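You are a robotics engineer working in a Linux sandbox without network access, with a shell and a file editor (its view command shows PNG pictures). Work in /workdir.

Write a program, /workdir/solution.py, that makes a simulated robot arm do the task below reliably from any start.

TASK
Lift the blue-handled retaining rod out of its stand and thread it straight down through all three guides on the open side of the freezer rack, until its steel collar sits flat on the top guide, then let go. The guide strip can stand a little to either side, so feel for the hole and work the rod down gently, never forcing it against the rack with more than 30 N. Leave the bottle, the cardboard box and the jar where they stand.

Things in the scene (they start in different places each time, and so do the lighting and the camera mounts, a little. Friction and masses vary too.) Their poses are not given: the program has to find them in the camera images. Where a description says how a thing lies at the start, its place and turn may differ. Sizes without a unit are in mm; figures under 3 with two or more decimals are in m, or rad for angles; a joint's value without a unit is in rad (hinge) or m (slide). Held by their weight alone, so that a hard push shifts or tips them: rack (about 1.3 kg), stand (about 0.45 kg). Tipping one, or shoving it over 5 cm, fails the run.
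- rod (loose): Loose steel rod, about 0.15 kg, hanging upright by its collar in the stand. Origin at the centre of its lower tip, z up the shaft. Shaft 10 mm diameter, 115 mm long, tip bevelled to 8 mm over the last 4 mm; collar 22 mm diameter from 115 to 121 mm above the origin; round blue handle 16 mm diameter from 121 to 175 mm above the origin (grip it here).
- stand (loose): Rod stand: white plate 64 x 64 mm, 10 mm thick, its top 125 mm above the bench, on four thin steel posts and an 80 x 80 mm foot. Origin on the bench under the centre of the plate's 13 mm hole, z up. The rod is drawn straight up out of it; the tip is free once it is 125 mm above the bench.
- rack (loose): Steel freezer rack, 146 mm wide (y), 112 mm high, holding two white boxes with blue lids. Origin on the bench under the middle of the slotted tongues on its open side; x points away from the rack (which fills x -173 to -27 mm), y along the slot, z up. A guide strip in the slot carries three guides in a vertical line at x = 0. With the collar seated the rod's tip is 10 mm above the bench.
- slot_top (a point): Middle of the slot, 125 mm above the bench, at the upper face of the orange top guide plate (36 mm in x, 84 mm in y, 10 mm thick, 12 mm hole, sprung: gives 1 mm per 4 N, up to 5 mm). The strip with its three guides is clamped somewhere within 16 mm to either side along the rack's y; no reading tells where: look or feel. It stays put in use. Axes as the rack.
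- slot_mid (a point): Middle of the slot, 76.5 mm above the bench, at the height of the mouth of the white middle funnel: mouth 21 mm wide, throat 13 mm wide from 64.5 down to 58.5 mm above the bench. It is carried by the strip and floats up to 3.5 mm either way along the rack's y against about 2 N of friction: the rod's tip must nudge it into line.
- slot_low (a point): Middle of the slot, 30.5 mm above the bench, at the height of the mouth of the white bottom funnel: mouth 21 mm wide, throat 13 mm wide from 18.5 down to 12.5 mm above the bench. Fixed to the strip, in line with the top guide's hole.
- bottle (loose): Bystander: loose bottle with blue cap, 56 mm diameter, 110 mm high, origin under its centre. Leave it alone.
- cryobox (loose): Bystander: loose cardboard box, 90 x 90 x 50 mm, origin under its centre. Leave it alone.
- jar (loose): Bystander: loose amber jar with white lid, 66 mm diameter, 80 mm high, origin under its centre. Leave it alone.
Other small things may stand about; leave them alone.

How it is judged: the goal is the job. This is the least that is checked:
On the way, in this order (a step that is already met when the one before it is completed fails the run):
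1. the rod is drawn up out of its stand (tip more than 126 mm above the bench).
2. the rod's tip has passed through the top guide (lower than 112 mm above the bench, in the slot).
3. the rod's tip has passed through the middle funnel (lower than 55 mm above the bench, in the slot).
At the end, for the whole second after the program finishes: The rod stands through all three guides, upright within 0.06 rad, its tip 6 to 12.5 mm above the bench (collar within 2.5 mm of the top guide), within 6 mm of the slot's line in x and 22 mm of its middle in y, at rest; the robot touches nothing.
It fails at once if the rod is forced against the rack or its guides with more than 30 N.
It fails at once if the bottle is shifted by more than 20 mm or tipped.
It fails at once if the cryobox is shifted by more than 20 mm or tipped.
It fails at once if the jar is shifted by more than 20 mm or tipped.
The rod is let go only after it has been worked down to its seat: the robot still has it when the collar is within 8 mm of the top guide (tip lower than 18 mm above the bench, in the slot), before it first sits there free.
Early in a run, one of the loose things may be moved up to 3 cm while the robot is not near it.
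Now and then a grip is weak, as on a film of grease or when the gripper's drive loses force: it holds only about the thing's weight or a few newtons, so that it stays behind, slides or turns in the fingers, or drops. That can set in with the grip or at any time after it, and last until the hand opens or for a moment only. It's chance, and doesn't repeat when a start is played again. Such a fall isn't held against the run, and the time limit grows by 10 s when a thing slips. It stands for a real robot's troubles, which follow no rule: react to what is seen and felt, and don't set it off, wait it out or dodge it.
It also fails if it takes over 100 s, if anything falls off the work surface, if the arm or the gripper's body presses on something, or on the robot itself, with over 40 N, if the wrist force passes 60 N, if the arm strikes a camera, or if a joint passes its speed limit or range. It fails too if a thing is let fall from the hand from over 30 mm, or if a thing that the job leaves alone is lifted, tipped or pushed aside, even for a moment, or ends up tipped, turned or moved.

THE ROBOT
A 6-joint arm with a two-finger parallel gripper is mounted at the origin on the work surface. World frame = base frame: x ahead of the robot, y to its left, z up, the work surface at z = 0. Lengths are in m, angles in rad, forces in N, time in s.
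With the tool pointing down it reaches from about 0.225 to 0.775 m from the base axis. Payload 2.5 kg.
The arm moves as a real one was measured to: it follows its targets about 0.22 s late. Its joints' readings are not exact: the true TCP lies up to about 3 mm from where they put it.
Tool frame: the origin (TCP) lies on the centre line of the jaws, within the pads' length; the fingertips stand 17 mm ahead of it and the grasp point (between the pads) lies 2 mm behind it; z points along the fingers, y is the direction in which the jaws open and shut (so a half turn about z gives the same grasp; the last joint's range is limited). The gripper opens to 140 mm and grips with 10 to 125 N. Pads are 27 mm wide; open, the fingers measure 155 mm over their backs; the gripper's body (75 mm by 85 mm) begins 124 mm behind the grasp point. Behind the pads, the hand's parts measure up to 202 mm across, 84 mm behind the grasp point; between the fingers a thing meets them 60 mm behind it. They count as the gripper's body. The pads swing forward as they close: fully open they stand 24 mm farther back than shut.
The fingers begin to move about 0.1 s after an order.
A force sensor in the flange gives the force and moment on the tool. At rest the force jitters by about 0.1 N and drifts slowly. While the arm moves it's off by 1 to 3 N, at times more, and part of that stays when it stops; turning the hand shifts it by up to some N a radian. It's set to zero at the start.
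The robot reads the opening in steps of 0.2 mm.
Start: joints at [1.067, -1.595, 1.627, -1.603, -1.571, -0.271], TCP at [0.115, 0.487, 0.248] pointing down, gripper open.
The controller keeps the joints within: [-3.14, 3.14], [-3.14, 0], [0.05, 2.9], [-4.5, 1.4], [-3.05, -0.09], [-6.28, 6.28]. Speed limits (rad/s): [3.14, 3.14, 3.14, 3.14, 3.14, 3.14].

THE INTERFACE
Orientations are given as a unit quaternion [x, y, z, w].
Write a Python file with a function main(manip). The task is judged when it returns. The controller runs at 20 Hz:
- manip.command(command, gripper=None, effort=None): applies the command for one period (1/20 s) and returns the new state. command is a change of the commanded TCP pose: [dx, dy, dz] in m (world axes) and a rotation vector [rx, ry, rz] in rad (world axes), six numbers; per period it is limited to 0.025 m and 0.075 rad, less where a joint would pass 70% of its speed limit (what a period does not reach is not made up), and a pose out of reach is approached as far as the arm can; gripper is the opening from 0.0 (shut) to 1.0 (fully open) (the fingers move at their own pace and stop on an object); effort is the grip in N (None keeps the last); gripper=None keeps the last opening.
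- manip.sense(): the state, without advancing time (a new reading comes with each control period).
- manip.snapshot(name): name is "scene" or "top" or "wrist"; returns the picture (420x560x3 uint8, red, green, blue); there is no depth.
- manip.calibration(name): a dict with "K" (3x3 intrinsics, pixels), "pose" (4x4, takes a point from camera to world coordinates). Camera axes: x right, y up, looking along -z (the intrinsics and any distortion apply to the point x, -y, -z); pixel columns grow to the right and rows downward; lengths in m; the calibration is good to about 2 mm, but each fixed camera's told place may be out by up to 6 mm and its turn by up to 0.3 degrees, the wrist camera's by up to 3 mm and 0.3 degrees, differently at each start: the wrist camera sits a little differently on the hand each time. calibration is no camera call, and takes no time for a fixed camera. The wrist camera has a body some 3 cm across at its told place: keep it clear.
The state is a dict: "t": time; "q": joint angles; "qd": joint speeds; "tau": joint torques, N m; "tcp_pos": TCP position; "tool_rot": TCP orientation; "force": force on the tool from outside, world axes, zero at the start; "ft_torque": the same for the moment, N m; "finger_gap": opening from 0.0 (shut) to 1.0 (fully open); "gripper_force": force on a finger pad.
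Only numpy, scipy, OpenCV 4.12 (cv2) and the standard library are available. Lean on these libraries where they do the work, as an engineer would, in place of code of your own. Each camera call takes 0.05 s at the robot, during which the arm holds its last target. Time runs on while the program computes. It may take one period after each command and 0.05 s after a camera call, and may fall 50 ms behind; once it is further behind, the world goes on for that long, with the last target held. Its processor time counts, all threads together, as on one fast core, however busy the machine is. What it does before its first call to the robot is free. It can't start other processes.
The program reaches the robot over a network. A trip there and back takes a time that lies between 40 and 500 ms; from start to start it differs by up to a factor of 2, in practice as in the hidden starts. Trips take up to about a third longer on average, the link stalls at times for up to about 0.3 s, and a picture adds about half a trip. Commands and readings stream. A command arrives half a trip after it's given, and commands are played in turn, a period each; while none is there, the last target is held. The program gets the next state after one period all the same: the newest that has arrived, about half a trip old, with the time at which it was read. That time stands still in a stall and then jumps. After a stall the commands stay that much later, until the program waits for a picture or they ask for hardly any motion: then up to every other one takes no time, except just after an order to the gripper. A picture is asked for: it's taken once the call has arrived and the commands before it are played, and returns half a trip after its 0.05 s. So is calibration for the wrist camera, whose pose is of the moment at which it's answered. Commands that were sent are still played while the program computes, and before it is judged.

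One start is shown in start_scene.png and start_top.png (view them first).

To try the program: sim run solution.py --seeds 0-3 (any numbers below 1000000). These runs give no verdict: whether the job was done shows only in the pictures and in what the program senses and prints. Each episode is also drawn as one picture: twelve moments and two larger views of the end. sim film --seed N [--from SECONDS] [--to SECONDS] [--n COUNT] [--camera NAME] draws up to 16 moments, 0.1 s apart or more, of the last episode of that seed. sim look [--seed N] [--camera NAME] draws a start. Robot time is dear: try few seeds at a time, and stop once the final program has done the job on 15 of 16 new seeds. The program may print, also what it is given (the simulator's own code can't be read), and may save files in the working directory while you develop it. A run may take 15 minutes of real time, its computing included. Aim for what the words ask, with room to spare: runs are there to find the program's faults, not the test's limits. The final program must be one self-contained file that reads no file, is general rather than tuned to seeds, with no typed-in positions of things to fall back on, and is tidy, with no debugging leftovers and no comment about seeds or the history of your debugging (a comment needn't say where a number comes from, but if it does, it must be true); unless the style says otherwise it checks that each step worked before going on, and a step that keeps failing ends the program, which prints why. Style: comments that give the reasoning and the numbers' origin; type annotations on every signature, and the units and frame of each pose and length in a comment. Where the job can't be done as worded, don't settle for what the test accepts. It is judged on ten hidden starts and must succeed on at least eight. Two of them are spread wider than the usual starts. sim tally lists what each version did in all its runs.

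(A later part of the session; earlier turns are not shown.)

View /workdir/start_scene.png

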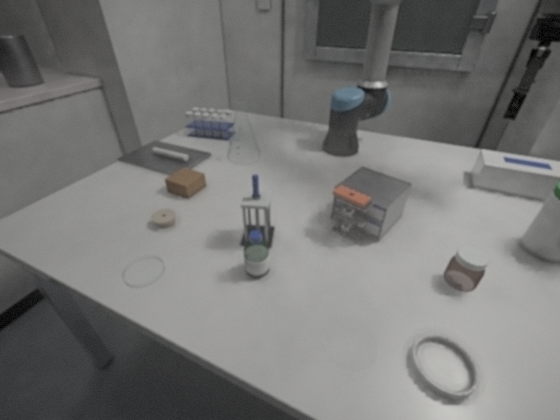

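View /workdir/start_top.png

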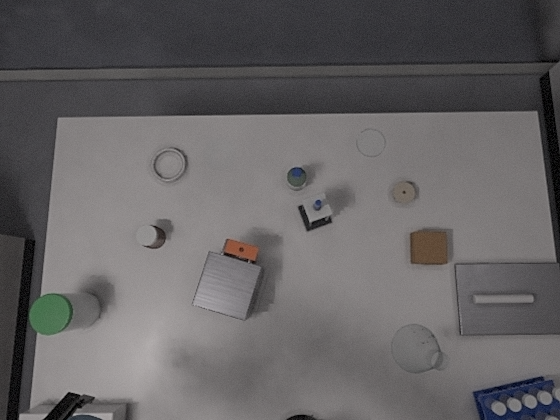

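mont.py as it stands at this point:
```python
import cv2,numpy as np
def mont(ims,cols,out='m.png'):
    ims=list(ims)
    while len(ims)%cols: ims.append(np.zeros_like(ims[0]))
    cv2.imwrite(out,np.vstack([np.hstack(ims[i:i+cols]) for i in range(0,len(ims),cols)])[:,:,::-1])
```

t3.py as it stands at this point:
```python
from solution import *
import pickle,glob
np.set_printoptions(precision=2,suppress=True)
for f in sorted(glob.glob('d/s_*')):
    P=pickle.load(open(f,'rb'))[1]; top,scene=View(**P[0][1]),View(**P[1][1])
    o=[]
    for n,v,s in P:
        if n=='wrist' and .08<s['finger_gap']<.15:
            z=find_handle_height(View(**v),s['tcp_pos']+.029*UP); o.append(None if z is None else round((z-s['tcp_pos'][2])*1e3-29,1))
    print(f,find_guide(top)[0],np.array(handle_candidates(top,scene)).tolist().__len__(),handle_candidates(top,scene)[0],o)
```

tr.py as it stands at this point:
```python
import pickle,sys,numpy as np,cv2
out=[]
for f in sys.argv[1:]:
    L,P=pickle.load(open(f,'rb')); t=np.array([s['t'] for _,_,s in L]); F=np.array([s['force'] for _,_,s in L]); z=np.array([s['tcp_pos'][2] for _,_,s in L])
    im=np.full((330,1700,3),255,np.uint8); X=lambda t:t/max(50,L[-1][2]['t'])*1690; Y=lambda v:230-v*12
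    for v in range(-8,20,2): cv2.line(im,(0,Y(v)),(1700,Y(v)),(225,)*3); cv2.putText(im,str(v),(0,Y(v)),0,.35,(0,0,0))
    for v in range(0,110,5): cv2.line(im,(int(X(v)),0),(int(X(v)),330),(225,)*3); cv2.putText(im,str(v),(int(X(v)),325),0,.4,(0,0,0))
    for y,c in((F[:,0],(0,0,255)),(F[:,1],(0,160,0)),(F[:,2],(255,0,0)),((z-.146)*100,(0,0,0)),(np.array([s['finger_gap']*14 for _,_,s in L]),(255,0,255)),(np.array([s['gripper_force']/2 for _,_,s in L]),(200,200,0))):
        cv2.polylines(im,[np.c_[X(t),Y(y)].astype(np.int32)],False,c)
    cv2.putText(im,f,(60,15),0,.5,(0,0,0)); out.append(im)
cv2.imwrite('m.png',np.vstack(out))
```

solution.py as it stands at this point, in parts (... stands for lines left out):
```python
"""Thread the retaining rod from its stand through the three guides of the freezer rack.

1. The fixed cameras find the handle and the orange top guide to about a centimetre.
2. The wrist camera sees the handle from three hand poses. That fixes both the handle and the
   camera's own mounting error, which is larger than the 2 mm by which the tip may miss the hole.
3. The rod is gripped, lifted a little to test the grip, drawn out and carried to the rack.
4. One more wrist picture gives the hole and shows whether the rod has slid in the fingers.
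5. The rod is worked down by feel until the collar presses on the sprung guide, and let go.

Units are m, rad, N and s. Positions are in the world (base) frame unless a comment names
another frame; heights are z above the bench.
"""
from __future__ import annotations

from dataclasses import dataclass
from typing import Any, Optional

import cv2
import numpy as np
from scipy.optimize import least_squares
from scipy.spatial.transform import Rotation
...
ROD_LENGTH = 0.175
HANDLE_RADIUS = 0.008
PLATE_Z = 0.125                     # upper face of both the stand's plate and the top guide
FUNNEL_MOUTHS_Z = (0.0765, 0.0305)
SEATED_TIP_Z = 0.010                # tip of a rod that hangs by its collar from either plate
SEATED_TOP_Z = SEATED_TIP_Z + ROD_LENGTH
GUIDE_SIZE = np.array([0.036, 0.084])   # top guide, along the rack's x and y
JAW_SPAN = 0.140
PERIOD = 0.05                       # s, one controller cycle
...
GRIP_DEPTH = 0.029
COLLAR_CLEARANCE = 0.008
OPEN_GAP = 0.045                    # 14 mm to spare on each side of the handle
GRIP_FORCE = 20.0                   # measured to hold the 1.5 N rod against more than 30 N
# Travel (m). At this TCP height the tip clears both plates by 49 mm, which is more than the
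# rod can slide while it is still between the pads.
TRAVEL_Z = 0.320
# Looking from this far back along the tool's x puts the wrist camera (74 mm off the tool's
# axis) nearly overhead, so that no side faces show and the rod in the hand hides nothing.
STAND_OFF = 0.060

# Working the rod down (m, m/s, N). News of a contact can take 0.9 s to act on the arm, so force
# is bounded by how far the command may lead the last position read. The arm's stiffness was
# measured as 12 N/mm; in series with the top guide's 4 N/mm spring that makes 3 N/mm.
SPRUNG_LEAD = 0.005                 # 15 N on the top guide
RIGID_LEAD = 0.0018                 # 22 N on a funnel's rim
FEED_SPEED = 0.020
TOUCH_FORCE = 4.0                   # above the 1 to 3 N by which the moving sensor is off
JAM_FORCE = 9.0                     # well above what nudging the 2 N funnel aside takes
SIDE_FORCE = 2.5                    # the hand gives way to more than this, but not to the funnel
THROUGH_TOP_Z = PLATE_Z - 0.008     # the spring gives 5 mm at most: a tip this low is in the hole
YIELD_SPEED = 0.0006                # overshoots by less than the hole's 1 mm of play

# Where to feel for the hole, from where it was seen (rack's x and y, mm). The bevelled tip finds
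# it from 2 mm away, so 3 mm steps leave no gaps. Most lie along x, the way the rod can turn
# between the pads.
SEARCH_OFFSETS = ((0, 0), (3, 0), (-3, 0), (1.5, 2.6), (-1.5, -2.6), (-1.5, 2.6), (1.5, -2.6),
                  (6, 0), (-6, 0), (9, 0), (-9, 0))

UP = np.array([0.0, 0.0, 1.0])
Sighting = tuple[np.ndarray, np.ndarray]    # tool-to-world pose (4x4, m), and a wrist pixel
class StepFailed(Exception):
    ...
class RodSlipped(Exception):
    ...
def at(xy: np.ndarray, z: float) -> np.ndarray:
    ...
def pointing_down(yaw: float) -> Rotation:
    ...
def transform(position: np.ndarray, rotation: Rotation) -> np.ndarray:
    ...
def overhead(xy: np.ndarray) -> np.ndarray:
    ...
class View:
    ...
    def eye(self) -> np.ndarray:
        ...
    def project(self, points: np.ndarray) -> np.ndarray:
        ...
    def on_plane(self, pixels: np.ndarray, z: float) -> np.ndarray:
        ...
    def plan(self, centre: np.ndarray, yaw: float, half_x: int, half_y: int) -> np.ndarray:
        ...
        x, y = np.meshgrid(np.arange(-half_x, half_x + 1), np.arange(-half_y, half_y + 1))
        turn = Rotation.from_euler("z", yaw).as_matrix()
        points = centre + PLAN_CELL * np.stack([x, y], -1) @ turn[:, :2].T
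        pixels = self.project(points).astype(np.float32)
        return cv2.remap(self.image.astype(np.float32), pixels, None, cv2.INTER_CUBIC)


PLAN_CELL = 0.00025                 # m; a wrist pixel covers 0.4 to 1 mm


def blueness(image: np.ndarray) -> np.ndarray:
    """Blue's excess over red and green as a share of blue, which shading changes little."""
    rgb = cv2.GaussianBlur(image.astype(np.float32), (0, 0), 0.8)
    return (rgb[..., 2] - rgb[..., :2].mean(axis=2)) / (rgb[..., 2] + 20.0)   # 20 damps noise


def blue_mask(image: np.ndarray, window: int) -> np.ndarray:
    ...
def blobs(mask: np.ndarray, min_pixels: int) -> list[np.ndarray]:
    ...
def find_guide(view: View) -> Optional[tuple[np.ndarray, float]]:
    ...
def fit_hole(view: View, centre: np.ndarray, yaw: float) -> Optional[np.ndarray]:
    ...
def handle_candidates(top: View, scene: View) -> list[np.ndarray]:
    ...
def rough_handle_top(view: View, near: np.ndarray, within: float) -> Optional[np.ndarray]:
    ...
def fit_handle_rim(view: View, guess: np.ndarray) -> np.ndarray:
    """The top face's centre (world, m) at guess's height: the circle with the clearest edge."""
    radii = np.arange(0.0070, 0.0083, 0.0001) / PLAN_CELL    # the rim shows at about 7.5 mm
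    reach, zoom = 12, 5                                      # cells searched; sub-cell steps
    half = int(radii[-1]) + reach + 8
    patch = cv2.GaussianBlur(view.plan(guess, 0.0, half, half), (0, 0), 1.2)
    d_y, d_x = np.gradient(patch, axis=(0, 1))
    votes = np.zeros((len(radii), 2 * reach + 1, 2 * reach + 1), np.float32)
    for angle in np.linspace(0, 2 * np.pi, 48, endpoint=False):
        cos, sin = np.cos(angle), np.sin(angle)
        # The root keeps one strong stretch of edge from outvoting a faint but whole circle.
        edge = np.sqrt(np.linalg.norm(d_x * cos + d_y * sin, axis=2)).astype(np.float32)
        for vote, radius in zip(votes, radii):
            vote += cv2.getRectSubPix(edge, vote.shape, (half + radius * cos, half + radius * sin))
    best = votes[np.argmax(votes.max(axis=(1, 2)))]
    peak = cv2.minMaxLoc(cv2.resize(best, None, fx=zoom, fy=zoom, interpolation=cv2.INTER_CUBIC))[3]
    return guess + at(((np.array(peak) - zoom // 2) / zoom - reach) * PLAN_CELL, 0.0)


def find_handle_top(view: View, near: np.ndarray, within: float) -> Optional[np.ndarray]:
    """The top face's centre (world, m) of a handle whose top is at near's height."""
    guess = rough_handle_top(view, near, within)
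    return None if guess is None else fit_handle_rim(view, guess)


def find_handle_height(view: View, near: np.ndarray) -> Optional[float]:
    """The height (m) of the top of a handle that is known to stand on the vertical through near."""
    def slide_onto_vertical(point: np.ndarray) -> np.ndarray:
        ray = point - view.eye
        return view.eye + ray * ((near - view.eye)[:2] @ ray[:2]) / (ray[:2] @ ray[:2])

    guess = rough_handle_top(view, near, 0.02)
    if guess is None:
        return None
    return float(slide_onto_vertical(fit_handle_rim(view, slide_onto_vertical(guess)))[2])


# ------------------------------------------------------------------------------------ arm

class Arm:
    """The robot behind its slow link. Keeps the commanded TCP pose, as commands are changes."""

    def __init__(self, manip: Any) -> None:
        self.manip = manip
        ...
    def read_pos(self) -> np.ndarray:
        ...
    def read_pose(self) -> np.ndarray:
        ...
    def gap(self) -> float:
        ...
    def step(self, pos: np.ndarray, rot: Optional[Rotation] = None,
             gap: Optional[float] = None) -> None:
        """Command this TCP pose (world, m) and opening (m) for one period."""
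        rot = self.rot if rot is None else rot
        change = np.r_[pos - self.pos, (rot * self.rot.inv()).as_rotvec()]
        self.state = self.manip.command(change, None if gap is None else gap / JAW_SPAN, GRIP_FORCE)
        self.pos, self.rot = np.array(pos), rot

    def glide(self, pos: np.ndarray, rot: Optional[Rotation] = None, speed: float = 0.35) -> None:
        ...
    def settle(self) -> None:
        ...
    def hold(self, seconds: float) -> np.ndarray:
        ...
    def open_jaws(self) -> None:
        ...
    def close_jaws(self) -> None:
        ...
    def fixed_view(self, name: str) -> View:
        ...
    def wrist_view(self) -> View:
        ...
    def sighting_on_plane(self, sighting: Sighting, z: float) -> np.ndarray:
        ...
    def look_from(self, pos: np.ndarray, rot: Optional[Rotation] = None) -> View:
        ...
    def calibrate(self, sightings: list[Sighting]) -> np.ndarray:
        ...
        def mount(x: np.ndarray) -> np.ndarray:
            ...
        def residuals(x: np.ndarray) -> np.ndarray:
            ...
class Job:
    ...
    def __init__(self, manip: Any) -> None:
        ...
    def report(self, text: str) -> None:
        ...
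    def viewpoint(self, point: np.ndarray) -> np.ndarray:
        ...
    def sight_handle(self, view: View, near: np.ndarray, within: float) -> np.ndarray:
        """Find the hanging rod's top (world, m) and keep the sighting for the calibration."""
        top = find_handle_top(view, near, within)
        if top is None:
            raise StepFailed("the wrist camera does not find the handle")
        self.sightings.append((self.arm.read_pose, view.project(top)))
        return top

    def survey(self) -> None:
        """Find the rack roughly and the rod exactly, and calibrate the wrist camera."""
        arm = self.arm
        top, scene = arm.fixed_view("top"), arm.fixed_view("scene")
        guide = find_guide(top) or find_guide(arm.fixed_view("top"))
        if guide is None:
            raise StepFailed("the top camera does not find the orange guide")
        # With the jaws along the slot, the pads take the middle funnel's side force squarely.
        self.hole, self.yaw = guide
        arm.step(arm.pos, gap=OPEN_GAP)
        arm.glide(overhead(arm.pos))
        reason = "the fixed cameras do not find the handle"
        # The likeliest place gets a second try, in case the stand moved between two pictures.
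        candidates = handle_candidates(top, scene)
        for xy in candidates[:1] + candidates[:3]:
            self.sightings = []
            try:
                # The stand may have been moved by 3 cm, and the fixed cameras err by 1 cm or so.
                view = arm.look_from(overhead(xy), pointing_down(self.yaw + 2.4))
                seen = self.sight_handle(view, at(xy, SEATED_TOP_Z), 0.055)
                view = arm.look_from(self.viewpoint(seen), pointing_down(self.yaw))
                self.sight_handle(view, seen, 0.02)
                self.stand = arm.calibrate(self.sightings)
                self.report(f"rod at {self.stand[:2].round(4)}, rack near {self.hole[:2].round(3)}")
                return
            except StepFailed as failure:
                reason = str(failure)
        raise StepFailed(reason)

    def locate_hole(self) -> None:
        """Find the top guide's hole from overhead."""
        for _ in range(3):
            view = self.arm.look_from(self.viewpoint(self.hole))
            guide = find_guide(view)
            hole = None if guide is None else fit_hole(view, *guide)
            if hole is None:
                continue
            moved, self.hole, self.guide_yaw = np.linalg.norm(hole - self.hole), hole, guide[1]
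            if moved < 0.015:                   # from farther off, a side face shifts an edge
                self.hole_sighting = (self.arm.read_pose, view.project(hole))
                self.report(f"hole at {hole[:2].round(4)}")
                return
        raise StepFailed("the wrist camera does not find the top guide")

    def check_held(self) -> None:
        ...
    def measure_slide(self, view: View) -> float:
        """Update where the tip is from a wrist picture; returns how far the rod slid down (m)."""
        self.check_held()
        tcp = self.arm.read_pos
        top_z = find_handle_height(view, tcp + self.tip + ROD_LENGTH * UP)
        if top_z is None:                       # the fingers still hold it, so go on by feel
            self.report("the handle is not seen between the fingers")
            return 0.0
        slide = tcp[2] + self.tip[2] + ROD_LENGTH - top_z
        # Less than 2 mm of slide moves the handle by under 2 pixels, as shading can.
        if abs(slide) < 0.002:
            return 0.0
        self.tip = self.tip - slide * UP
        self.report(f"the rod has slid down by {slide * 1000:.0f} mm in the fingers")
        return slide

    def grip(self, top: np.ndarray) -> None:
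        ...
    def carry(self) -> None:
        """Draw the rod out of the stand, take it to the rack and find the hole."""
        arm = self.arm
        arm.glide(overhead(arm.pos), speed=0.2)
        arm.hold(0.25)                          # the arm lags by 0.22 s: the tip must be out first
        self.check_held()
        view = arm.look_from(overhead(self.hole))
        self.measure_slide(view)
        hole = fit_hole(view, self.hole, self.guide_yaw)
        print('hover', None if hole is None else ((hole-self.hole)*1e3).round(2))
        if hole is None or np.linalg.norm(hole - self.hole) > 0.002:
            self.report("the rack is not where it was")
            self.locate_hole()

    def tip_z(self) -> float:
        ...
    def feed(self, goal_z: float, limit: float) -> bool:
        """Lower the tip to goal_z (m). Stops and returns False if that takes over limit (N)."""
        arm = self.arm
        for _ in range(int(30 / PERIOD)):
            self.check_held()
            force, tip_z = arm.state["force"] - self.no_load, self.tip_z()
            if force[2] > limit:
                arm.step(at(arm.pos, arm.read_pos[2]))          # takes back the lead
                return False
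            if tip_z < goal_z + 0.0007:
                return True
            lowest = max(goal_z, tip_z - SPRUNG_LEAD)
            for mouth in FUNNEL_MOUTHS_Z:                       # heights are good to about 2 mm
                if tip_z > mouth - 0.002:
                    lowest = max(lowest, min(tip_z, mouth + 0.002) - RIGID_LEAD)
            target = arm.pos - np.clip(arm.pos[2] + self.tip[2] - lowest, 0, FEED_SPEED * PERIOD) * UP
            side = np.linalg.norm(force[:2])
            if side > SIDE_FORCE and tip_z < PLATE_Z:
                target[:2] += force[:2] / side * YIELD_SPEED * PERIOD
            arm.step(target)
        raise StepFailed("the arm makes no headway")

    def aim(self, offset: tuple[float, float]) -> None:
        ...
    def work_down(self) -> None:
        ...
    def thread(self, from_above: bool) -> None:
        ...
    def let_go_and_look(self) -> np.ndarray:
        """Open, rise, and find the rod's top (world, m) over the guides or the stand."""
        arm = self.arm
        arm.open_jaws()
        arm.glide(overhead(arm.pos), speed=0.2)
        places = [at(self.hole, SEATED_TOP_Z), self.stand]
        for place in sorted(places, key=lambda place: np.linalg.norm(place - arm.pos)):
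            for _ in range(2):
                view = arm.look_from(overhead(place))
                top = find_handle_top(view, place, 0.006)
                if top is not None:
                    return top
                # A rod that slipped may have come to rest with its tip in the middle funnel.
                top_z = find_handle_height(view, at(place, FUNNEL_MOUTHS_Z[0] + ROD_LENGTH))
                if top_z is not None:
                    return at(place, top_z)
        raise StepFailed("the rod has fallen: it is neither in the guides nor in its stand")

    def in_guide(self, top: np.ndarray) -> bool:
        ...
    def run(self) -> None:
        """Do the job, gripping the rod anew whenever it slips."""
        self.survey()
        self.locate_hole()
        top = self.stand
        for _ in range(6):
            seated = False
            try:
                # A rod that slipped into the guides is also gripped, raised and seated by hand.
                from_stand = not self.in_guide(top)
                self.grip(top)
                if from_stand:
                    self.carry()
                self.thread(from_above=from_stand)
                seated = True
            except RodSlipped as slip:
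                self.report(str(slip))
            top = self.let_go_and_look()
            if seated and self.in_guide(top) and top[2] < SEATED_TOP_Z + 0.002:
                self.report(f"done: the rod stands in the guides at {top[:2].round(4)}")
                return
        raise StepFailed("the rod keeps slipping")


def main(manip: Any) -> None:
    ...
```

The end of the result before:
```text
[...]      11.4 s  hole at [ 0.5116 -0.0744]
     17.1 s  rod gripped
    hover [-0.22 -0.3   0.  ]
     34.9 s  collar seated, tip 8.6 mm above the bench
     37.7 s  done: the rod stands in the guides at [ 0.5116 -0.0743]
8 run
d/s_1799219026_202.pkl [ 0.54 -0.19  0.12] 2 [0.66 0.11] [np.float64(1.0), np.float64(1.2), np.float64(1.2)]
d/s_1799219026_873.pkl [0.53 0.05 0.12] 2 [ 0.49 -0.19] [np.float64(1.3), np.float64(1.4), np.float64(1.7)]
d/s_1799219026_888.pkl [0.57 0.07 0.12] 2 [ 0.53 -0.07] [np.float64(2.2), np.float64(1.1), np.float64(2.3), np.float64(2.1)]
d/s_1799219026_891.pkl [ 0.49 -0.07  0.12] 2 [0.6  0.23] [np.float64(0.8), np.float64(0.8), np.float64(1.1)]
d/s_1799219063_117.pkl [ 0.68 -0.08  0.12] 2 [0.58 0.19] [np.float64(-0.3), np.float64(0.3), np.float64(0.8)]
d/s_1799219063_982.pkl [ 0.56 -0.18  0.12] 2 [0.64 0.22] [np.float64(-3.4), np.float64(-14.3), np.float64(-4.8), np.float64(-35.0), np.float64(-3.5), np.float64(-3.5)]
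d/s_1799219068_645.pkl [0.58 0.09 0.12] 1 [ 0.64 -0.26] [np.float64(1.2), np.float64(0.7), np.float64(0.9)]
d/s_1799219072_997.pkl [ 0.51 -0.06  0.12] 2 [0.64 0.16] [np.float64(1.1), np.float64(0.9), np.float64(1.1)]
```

```bash
cd /workdir; cat > t4.py <<'E'
from mont import *
from solution import *
import pickle,sys
ims=[]
for f in sys.argv[1:]:
  P=pickle.load(open(f,'rb'))[1]
  for n,v,s in P:
    if n=='wrist' and (.08<s['finger_gap']<.15 or s['tcp_pos'][2]<.16):
      V=View(**v); z=find_handle_height(V,s['tcp_pos']+.029*UP)
      im=cv2.resize(V.image[190:300,220:310],None,fx=3,fy=3,interpolation=cv2.INTER_CUBIC)
      if z:
        a=np.linspace(0,6.28,24); c=at(s['tcp_pos'],z)+.0075*np.c_[np.cos(a),np.sin(a),0*a]
        for u in (V.project(c)-[220,190]+.5)*3: cv2.circle(im,(int(u[0]),int(u[1])),1,(0,255,0),-1)
        cv2.putText(im,'%.1f F%.1f'%((z-s['tcp_pos'][2])*1e3-29,s['gripper_force']),(5,20),0,.6,(255,0,0),2)
      ims.append(im)
mont(ims,7)
E
python3 t4.py d/s_1799219063_982.pkl d/s_1799219026_888.pkl
```

View /workdir/m.png

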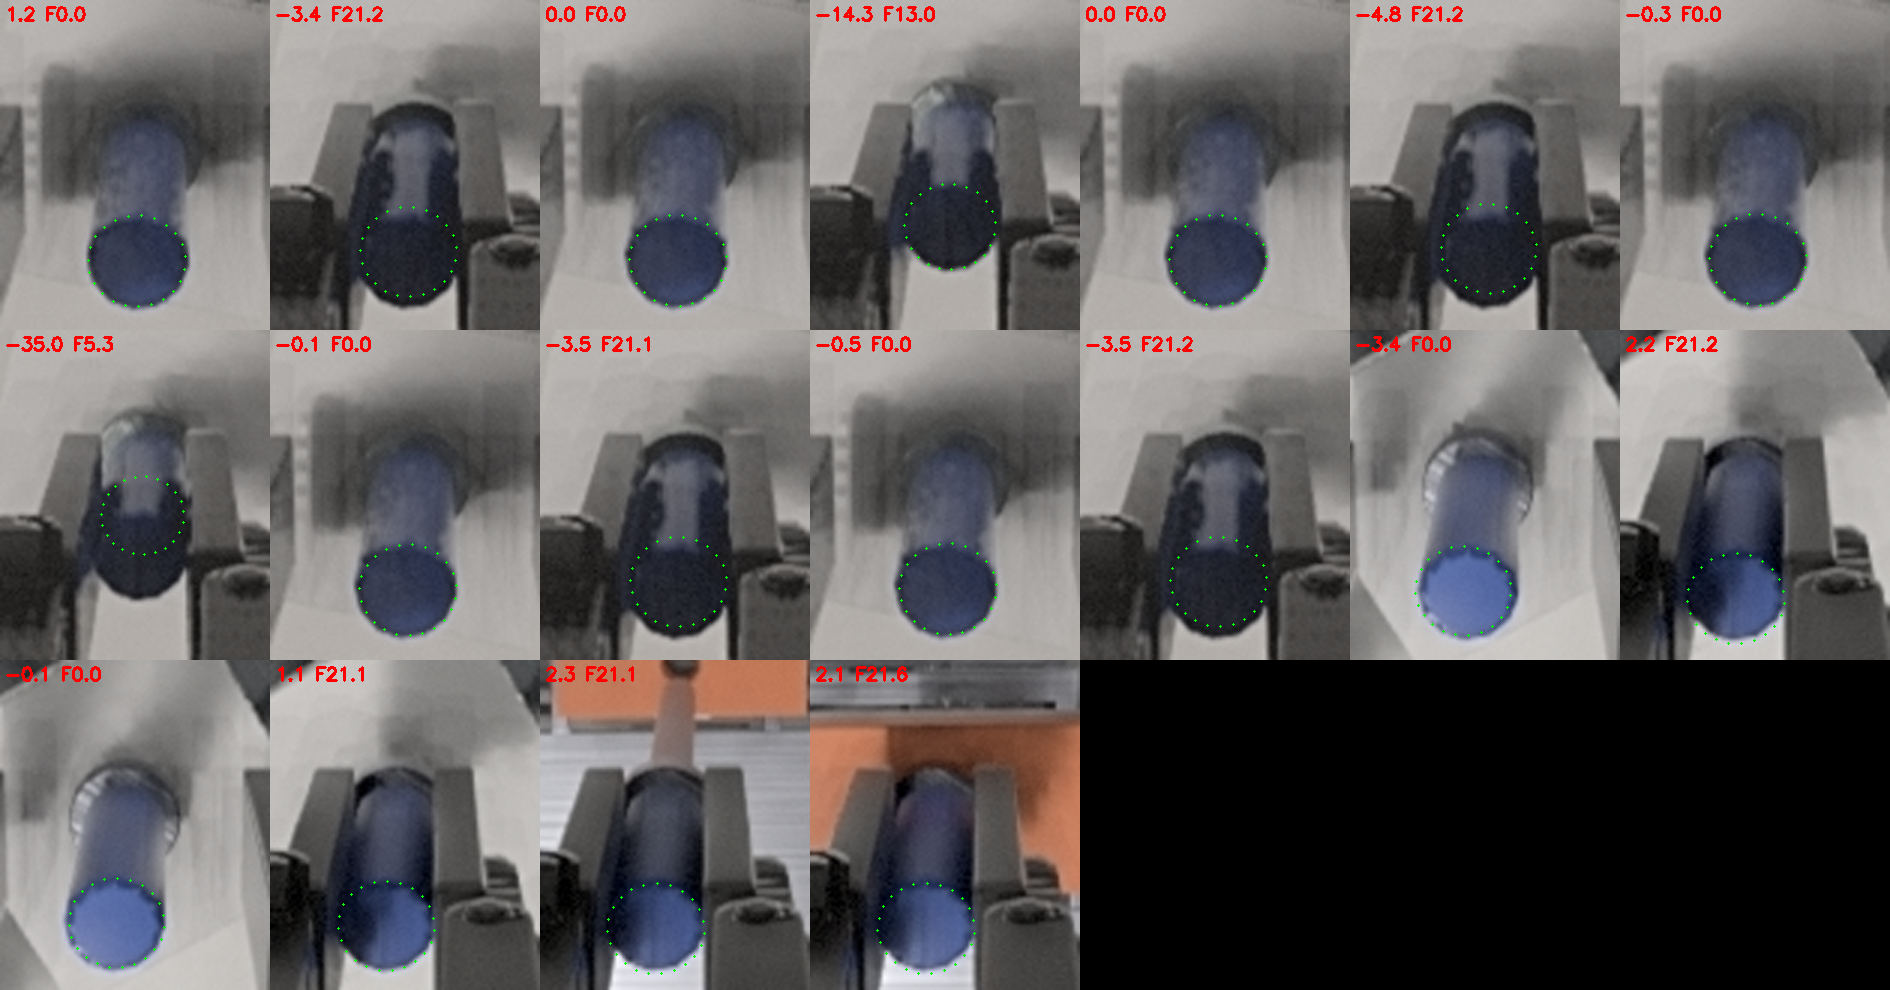

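```bash
cd /workdir; python3 - <<'E'
s=open('solution.py').read()
def between(a,b,new):
    global s
    i=s.index(a); j=s.index(b,i); s=s[:i]+new+s[j:]
between("def find_handle_height","# ------------------------------------------------------------------------------------ arm",'''def find_handle_height(view: View, xy: np.ndarray, low: float, high: float) -> Optional[float]:
    """The height (m, from low to high) of the top of a handle that stands on the vertical at xy.

    Between the pads the handle is dark and mirrored by them. Only the rim's far arc, against
    the gap between the fingers, stays clear, so that arc is slid along the vertical.
    """
    heights = np.arange(low, high, 0.0002)
    away = xy[:2] - view.eye[:2]
    angles = np.arctan2(away[1], away[0]) + np.linspace(-0.6, 0.6, 13)
    outward = np.stack([np.cos(angles), np.sin(angles), np.zeros_like(angles)], -1)
    centres = at(xy, 0.0) + heights[:, None, None] * UP

    def sample(picture: np.ndarray, beyond_rim: float) -> np.ndarray:
        """The picture's values, by height and angle, this far (m) outside the rim."""
        pixels = view.project(centres + (RIM_RADIUS + beyond_rim) * outward)
        return cv2.remap(picture, pixels.astype(np.float32), None, cv2.INTER_LINEAR)

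    rgb, blue = view.image.astype(np.float32), blueness(view.image)
    edge = np.linalg.norm(sample(rgb, 0.0005) - sample(rgb, -0.0005), axis=2).mean(axis=1)
    inside, outside = sample(blue, -0.003).mean(axis=1), sample(blue, 0.002).mean(axis=1)
    score = edge * ((inside > 0.06) & (outside < inside / 2))
    return float(heights[np.argmax(score)]) if score.max() > 0 else None


''')
s=s.replace('''PLAN_CELL = 0.00025                 # m; a wrist pixel covers 0.4 to 1 mm


''','')
s=s.replace('''# Where to feel''','''# Vision (m).
PLAN_CELL = 0.00025                 # resampling step; a wrist pixel covers 0.4 to 1 mm
RIM_RADIUS = 0.0076                 # of the handle's top face as it shows in the pictures

# Where to feel''')
s=s.replace("np.arange(0.0070, 0.0083, 0.0001) / PLAN_CELL    # the rim shows at about 7.5 mm","(RIM_RADIUS + np.linspace(-0.0006, 0.0006, 13)) / PLAN_CELL")
open('solution.py','w').write(s)
E
cat > t3.py <<'E'
from solution import *
from mont import *
import pickle,glob,sys
np.set_printoptions(precision=2,suppress=True); ims=[]
for f in sys.argv[1:]:
    P=pickle.load(open(f,'rb'))[1]
    o=[]
    for n,v,s in P:
        if n=='wrist' and .08<s['finger_gap']<.15:
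            p=s['tcp_pos']; z=find_handle_height(View(**v),p,p[2]-.02,p[2]+.045); o.append(None if z is None else float(round((z-p[2])*1e3-29,1)))
    print(f,o)
    W=[p for p in P if p[0]=='wrist']; C=[p for p in W if p[2]['tcp_pos'][2]<.16][0]; near=at(C[2]['tcp_pos'],.185)
    for n,v,s in (W[0],W[1],C):
        V=View(**v); g=rough_handle_top(V,near,.02); t=fit_handle_rim(V,g); im=np.clip(V.plan(t,0,45,45),0,255).astype(np.uint8); im=cv2.resize(im,None,fx=2,fy=2)
        for a in np.linspace(0,6.28,16): cv2.circle(im,(int(91+61*np.cos(a)),int(91+61*np.sin(a))),1,(0,255,0),-1)
        cv2.putText(im,f[-7:-4]+' %.1f'%(np.linalg.norm(t-g)*1e3),(3,14),0,.5,(255,0,0)); ims.append(im)
mont(ims,9)
E
python3 t3.py old/* d/s_*
```

View /workdir/m.png

```text
old/s_1799218890120.pkl [-0.2]
old/s_1799218890124.pkl [0.2]
old/s_1799218890477.pkl [0.4]
old/s_1799218913284.pkl [0.6]
old/s_1799218913643.pkl [0.2]
d/s_1799219026_202.pkl [0.2, 0.4, 0.4]
d/s_1799219026_873.pkl [0.4, 0.4, 0.4]
d/s_1799219026_888.pkl [0.4, 0.6, 0.6, 0.8]
d/s_1799219026_891.pkl [0.4, 0.6, 0.6]
d/s_1799219063_117.pkl [0.2, 0.2, 0.4]
d/s_1799219063_982.pkl [0.4, -14.4, 0.4, -14.6, 0.4, 0.4]
d/s_1799219068_645.pkl [0.8, 0.8, 1.0]
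d/s_1799219072_997.pkl [0.4, 0.6, 0.6]
```

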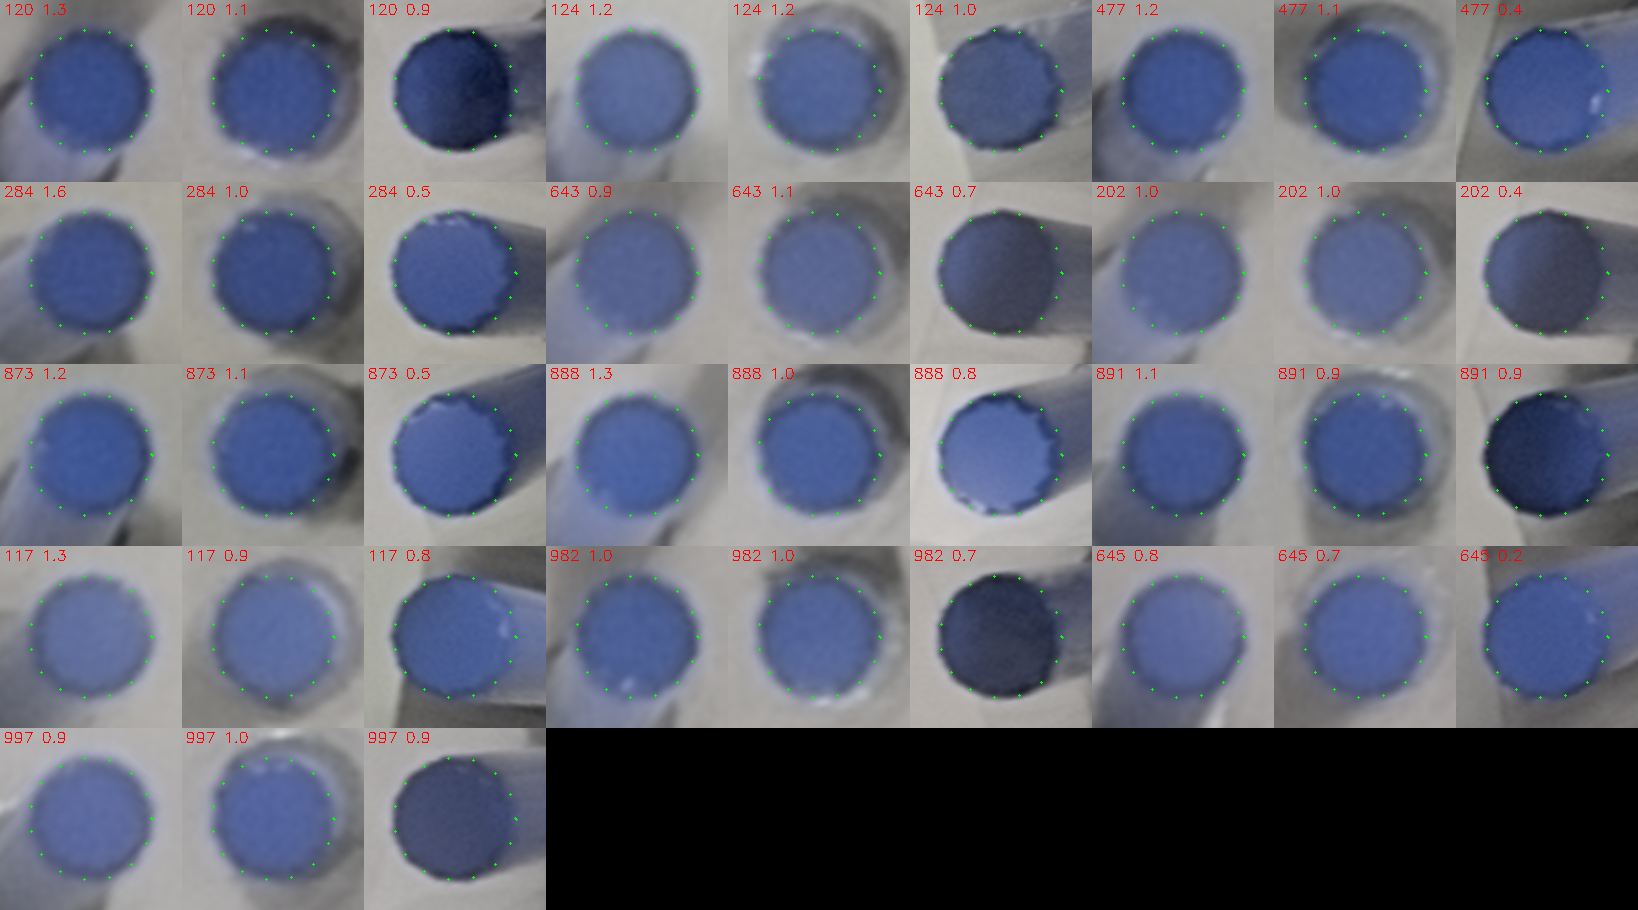

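```bash
cd /workdir; python3 - <<'E'
s=open('solution.py').read()
def rep(a,b):
    global s
    assert s.count(a)==1,a
    s=s.replace(a,b)
def between(a,b,new):
    global s
    i=s.index(a); j=s.index(b,i); s=s[:i]+new+s[j:]
between("1. The fixed","Units are",'''1. The fixed cameras find the handle and the orange top guide to about a centimetre.
2. The wrist camera sees the handle from three hand poses. That fixes both the handle and the
   camera's own mounting error, which can exceed the 2 mm by which the tip may miss the hole.
   It also finds the top guide's hole.
3. The rod is gripped, lifted a little to test the grip, drawn out and carried to the rack, where
   one more picture shows whether it has slid in the fingers or the rack has moved.
4. The rod is worked down by feel until the collar presses on the sprung guide, and let go.

A rod that slips back into its stand or into the guides is gripped again. One that falls over
on the bench is left there, and the program says so.

''')
rep("RIM_RADIUS = 0.0076 ","RIM_RADIUS = 0.0077 ")
rep("reach, zoom = 12, 5 ","reach, zoom = 14, 5 ")
between("# Working the rod down","# Vision (m)",'''# Working the rod down (m, m/s, N). News of a contact can take 0.9 s to act on the arm, so force
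# is bounded by how far the command may lead the last position read. The arm's stiffness was
# measured as 12 N/mm; in series with the top guide's 4 N/mm spring that makes 3 N/mm.
SPRUNG_LEAD = 0.005                 # at most 15 N more on the top guide than the limit set
RIGID_LEAD = 0.0018                 # at most 22 N on a funnel's rim
FEED_SPEED = 0.020
TOUCH_FORCE = 4.0                   # above the 1 to 3 N by which the moving sensor is off
JAM_FORCE = 7.0                     # that, and what nudging the 2 N funnel aside can take
SIDE_FORCE = 2.5                    # the hand gives way to more than this, so not to the funnel
YIELD_SPEED = 0.0006                # in 0.9 s it overshoots by less than the hole's 1 mm of play
THROUGH_TOP_Z = PLATE_Z - 0.008     # the spring gives 5 mm at most: a tip this low is in the hole

''')
rep('''        self.state = self.manip.command(change, None if gap is None else gap / JAW_SPAN, GRIP_FORCE)
''','''        gripper = () if gap is None else (gap / JAW_SPAN, GRIP_FORCE)
        self.state = self.manip.command(change, *gripper)
''')
rep("lowest = max(goal_z, tip_z - SPRUNG_LEAD)","lowest = tip_z - SPRUNG_LEAD")
rep("if tip_z < goal_z + 0.0007:","if tip_z < goal_z:")
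rep("        top_z = find_handle_height(view, tcp + self.tip + ROD_LENGTH * UP)\n",
"""        # The top lies between the fingertips and where it is when they meet the collar.
        top_z = find_handle_height(view, tcp, tcp[2] - 0.02,
                                   tcp[2] + GRIP_DEPTH + COLLAR_CLEARANCE + 0.005)
""")
between("        # Less than 2 mm of slide","        self.tip = self.tip -",'''        if abs(slide) < 0.0025:                 # a rod that has not slid reads within about 1 mm
            return 0.0
''')
rep('''f"the rod has slid down by {slide * 1000:.0f} mm in the fingers"''','''f"the rod has slid {-slide * 1000:+.0f} mm (up is positive) in the fingers"''')
rep("find_handle_height(view, at(place, FUNNEL_MOUTHS_Z[0] + ROD_LENGTH))","find_handle_height(view, place, SEATED_TOP_Z + 0.005,\n                                           FUNNEL_MOUTHS_Z[0] + ROD_LENGTH + 0.005)")
rep("        print('hover', None if hole is None else ((hole-self.hole)*1e3).round(2))\n","")
between("    def survey(self)","    def locate_hole",'''    def survey(self) -> list[np.ndarray]:
        """Find the top guide roughly; returns likely places of the handle (world xy, m)."""
        for _ in range(3):
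            top, scene = self.arm.fixed_view("top"), self.arm.fixed_view("scene")
            guide, candidates = find_guide(top), handle_candidates(top, scene)
            if guide is not None and candidates:
                # With the jaws along the slot, the pads take the funnel's side force squarely.
                self.hole, self.yaw = guide
                return candidates
        raise StepFailed("the fixed cameras do not find the guide and the handle")

    def locate_rod(self, candidates: list[np.ndarray]) -> None:
        """Find the rod near one of these places (world xy, m) and calibrate the wrist camera."""
        arm = self.arm
        # The likeliest place gets a second try, in case the stand moved between two pictures.
        for xy in candidates[:1] + candidates[:3]:
            self.sightings = []
            try:
                # A turn of 2.4 rad between the pictures does nearly as well as a half turn.
                view = arm.look_from(overhead(xy), pointing_down(self.yaw + 2.4))
                # The stand may have been moved by 3 cm, and the fixed cameras err by 1 cm or so.
                seen = self.sight_handle(view, at(xy, SEATED_TOP_Z), 0.055)
                view = arm.look_from(self.viewpoint(seen), pointing_down(self.yaw))
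                self.sight_handle(view, seen, 0.02)
                self.stand = arm.calibrate(self.sightings)
                self.report(f"rod at {self.stand[:2].round(4)}")
                return
            except StepFailed as failure:
                self.report(str(failure))
                # Back to the working yaw, so that the last joint's turns do not add up.
                arm.glide(arm.pos, pointing_down(self.yaw + 1.2))
        raise StepFailed("the rod is not found in its stand")

    def confirm_rod(self) -> None:
        """Make sure that the stand has not been moved, or a finger could land on the handle."""
        view = self.arm.look_from(self.viewpoint(self.stand))
        if find_handle_top(view, self.stand, 0.003) is None:
            self.report("the stand is not where it was")
            self.locate_rod([self.stand[:2]])

''')
rep('''                self.report(str(failure))
                # Back to the working yaw, so that the last joint's turns do not add up.
                arm.glide(arm.pos, pointing_down(self.yaw + 1.2))
''','''                self.report(str(failure))
''')
rep('''        if find_handle_top(view, self.stand, 0.003) is None:
''','''        top = find_handle_top(view, self.stand, 0.01)
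        if top is None or np.linalg.norm(top - self.stand) > 0.001:
''')
rep('''        self.survey()
        self.locate_hole()
''','''        candidates = self.survey()
        self.arm.step(self.arm.pos, gap=OPEN_GAP)
        self.arm.glide(overhead(self.arm.pos))
        self.locate_rod(candidates)
        self.locate_hole()
        self.confirm_rod()
''')
open('solution.py','w').write(s)
E
cat > inj_a.py <<'E'
# hole estimate wrong by 4 mm in x and 2 mm in y
_c=Job.carry
def _carry(self):
    _c(self); self.hole=self.hole+Rotation.from_euler('z',self.yaw).apply([.0035,-.0025,0])
Job.carry=_carry
E
cat > inj_b.py <<'E'
# rod slid 20 mm and turned 0.04 rad in the fingers, unknown to the program
_c=Job.carry
def _carry(self):
    a=self.arm; p=a.pos.copy(); r=a.rot
    a.glide(p-.0145*UP,speed=.02); a.settle(); a.open_jaws(); a.glide(p+.005*UP,r*Rotation.from_euler('y',.04),speed=.02); a.hold(.6); a.close_jaws()
    a.glide(a.pos+.125*UP,speed=.1); a.glide(a.pos+.01*UP,r,speed=.01)
    _c(self)
Job.carry=_carry
E
cat > inj_c.py <<'E'
# rod dropped with its tip in the guides
_s=Arm.step; _d=[]; _t=Job.work_down
def _wd(self):
    def step(s,pos,rot=None,gap=None):
        if not _d and self.tip_z()<.09: _d.append(1); gap=.0175
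        elif _d and len(_d)<12:
            _d.append(1)
            if len(_d)==12: gap=0.
        _s(s,pos,rot,gap)
    Arm.step=step; _t(self)
Job.work_down=_wd
E
mv d/s_* old; i=12; for k in a b c; do i=$((i+1)); cat solution.py dbg_tail.py inj_$k.py > dbg_$k.py; sim run dbg_$k.py --seeds $i-$i; done; python3 tr.py d/s_*
```

View /workdir/m.png

```text
seed 13: ran (56.99 s)
  peaks (forces smoothed over 0.04 s; joint_speed as a share of its limit): {'wrist_N': 8.7, 'joint_speed': 0.41}
  printed:
    d/s_1799219325_606.pkl
      8.9 s  rod at [0.6389 0.2136]
     13.2 s  hole at [ 0.557  -0.2129]
     21.1 s  rod gripped
     28.9 s  tip stopped 123.6 mm above the bench
     31.4 s  tip stopped 124.1 mm above the bench
     33.9 s  tip stopped 123.6 mm above the bench
     36.6 s  tip stopped 123.8 mm above the bench
     39.2 s  tip stopped 123.7 mm above the bench
     41.9 s  tip stopped 122.9 mm above the bench
     44.5 s  tip stopped 123.7 mm above the bench
     47.1 s  tip stopped 123.8 mm above the bench
     49.8 s  tip stopped 123.5 mm above the bench
     52.8 s  tip stopped 123.7 mm above the bench
     55.5 s  tip stopped 123.7 mm above the bench
     55.5 s  stopped: the tip does not find the top guide's hole
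seed 13 drawn, picture: /workdir/pics/film_23_13.png
1 run
seed 14: ran (76.99 s, 0.06 s of it while the program computed)
  peaks (forces smoothed over 0.04 s; joint_speed as a share of its limit): {'wrist_N': 7.94, 'joint_speed': 0.45}
  printed:
    d/s_1799219383_976.pkl
      8.3 s  rod at [0.586  0.1818]
     11.7 s  hole at [ 0.7075 -0.0883]
     18.7 s  rod gripped
     27.4 s  the rod has left the fingers
     32.8 s  rod gripped
     43.8 s  the rod has slid -21 mm (up is positive) in the fingers
     46.5 s  tip stopped 123.2 mm above the bench
     49.0 s  tip stopped 122.9 mm above the bench
     51.4 s  tip stopped 123.4 mm above the bench
     54.0 s  tip stopped 123.0 mm above the bench
     56.5 s  tip stopped 123.2 mm above the bench
     58.9 s  tip stopped 123.2 mm above the bench
     61.3 s  tip stopped 122.9 mm above the bench
     73.0 s  collar seated, tip 7.8 mm above the bench
     75.6 s  done: the rod stands in the guides at [ 0.7061 -0.0893]
seed 14 drawn, picture: /workdir/pics/film_24_14.png
1 run
seed 15: ran (44.74 s)
  peaks (forces smoothed over 0.04 s; joint_speed as a share of its limit): {'wrist_N': 8.19, 'joint_speed': 0.4}
  printed:
    d/s_1799219465_407.pkl
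     10.2 s  rod at [ 0.6399 -0.2588]
     14.2 s  hole at [0.598  0.1029]
     21.4 s  rod gripped
     31.2 s  the rod has left the fingers
     38.6 s  rod gripped
     40.7 s  collar seated, tip 9.4 mm above the bench
     43.3 s  done: the rod stands in the guides at [0.5993 0.1013]
seed 15 drawn, picture: /workdir/pics/film_25_15.png
1 run
```

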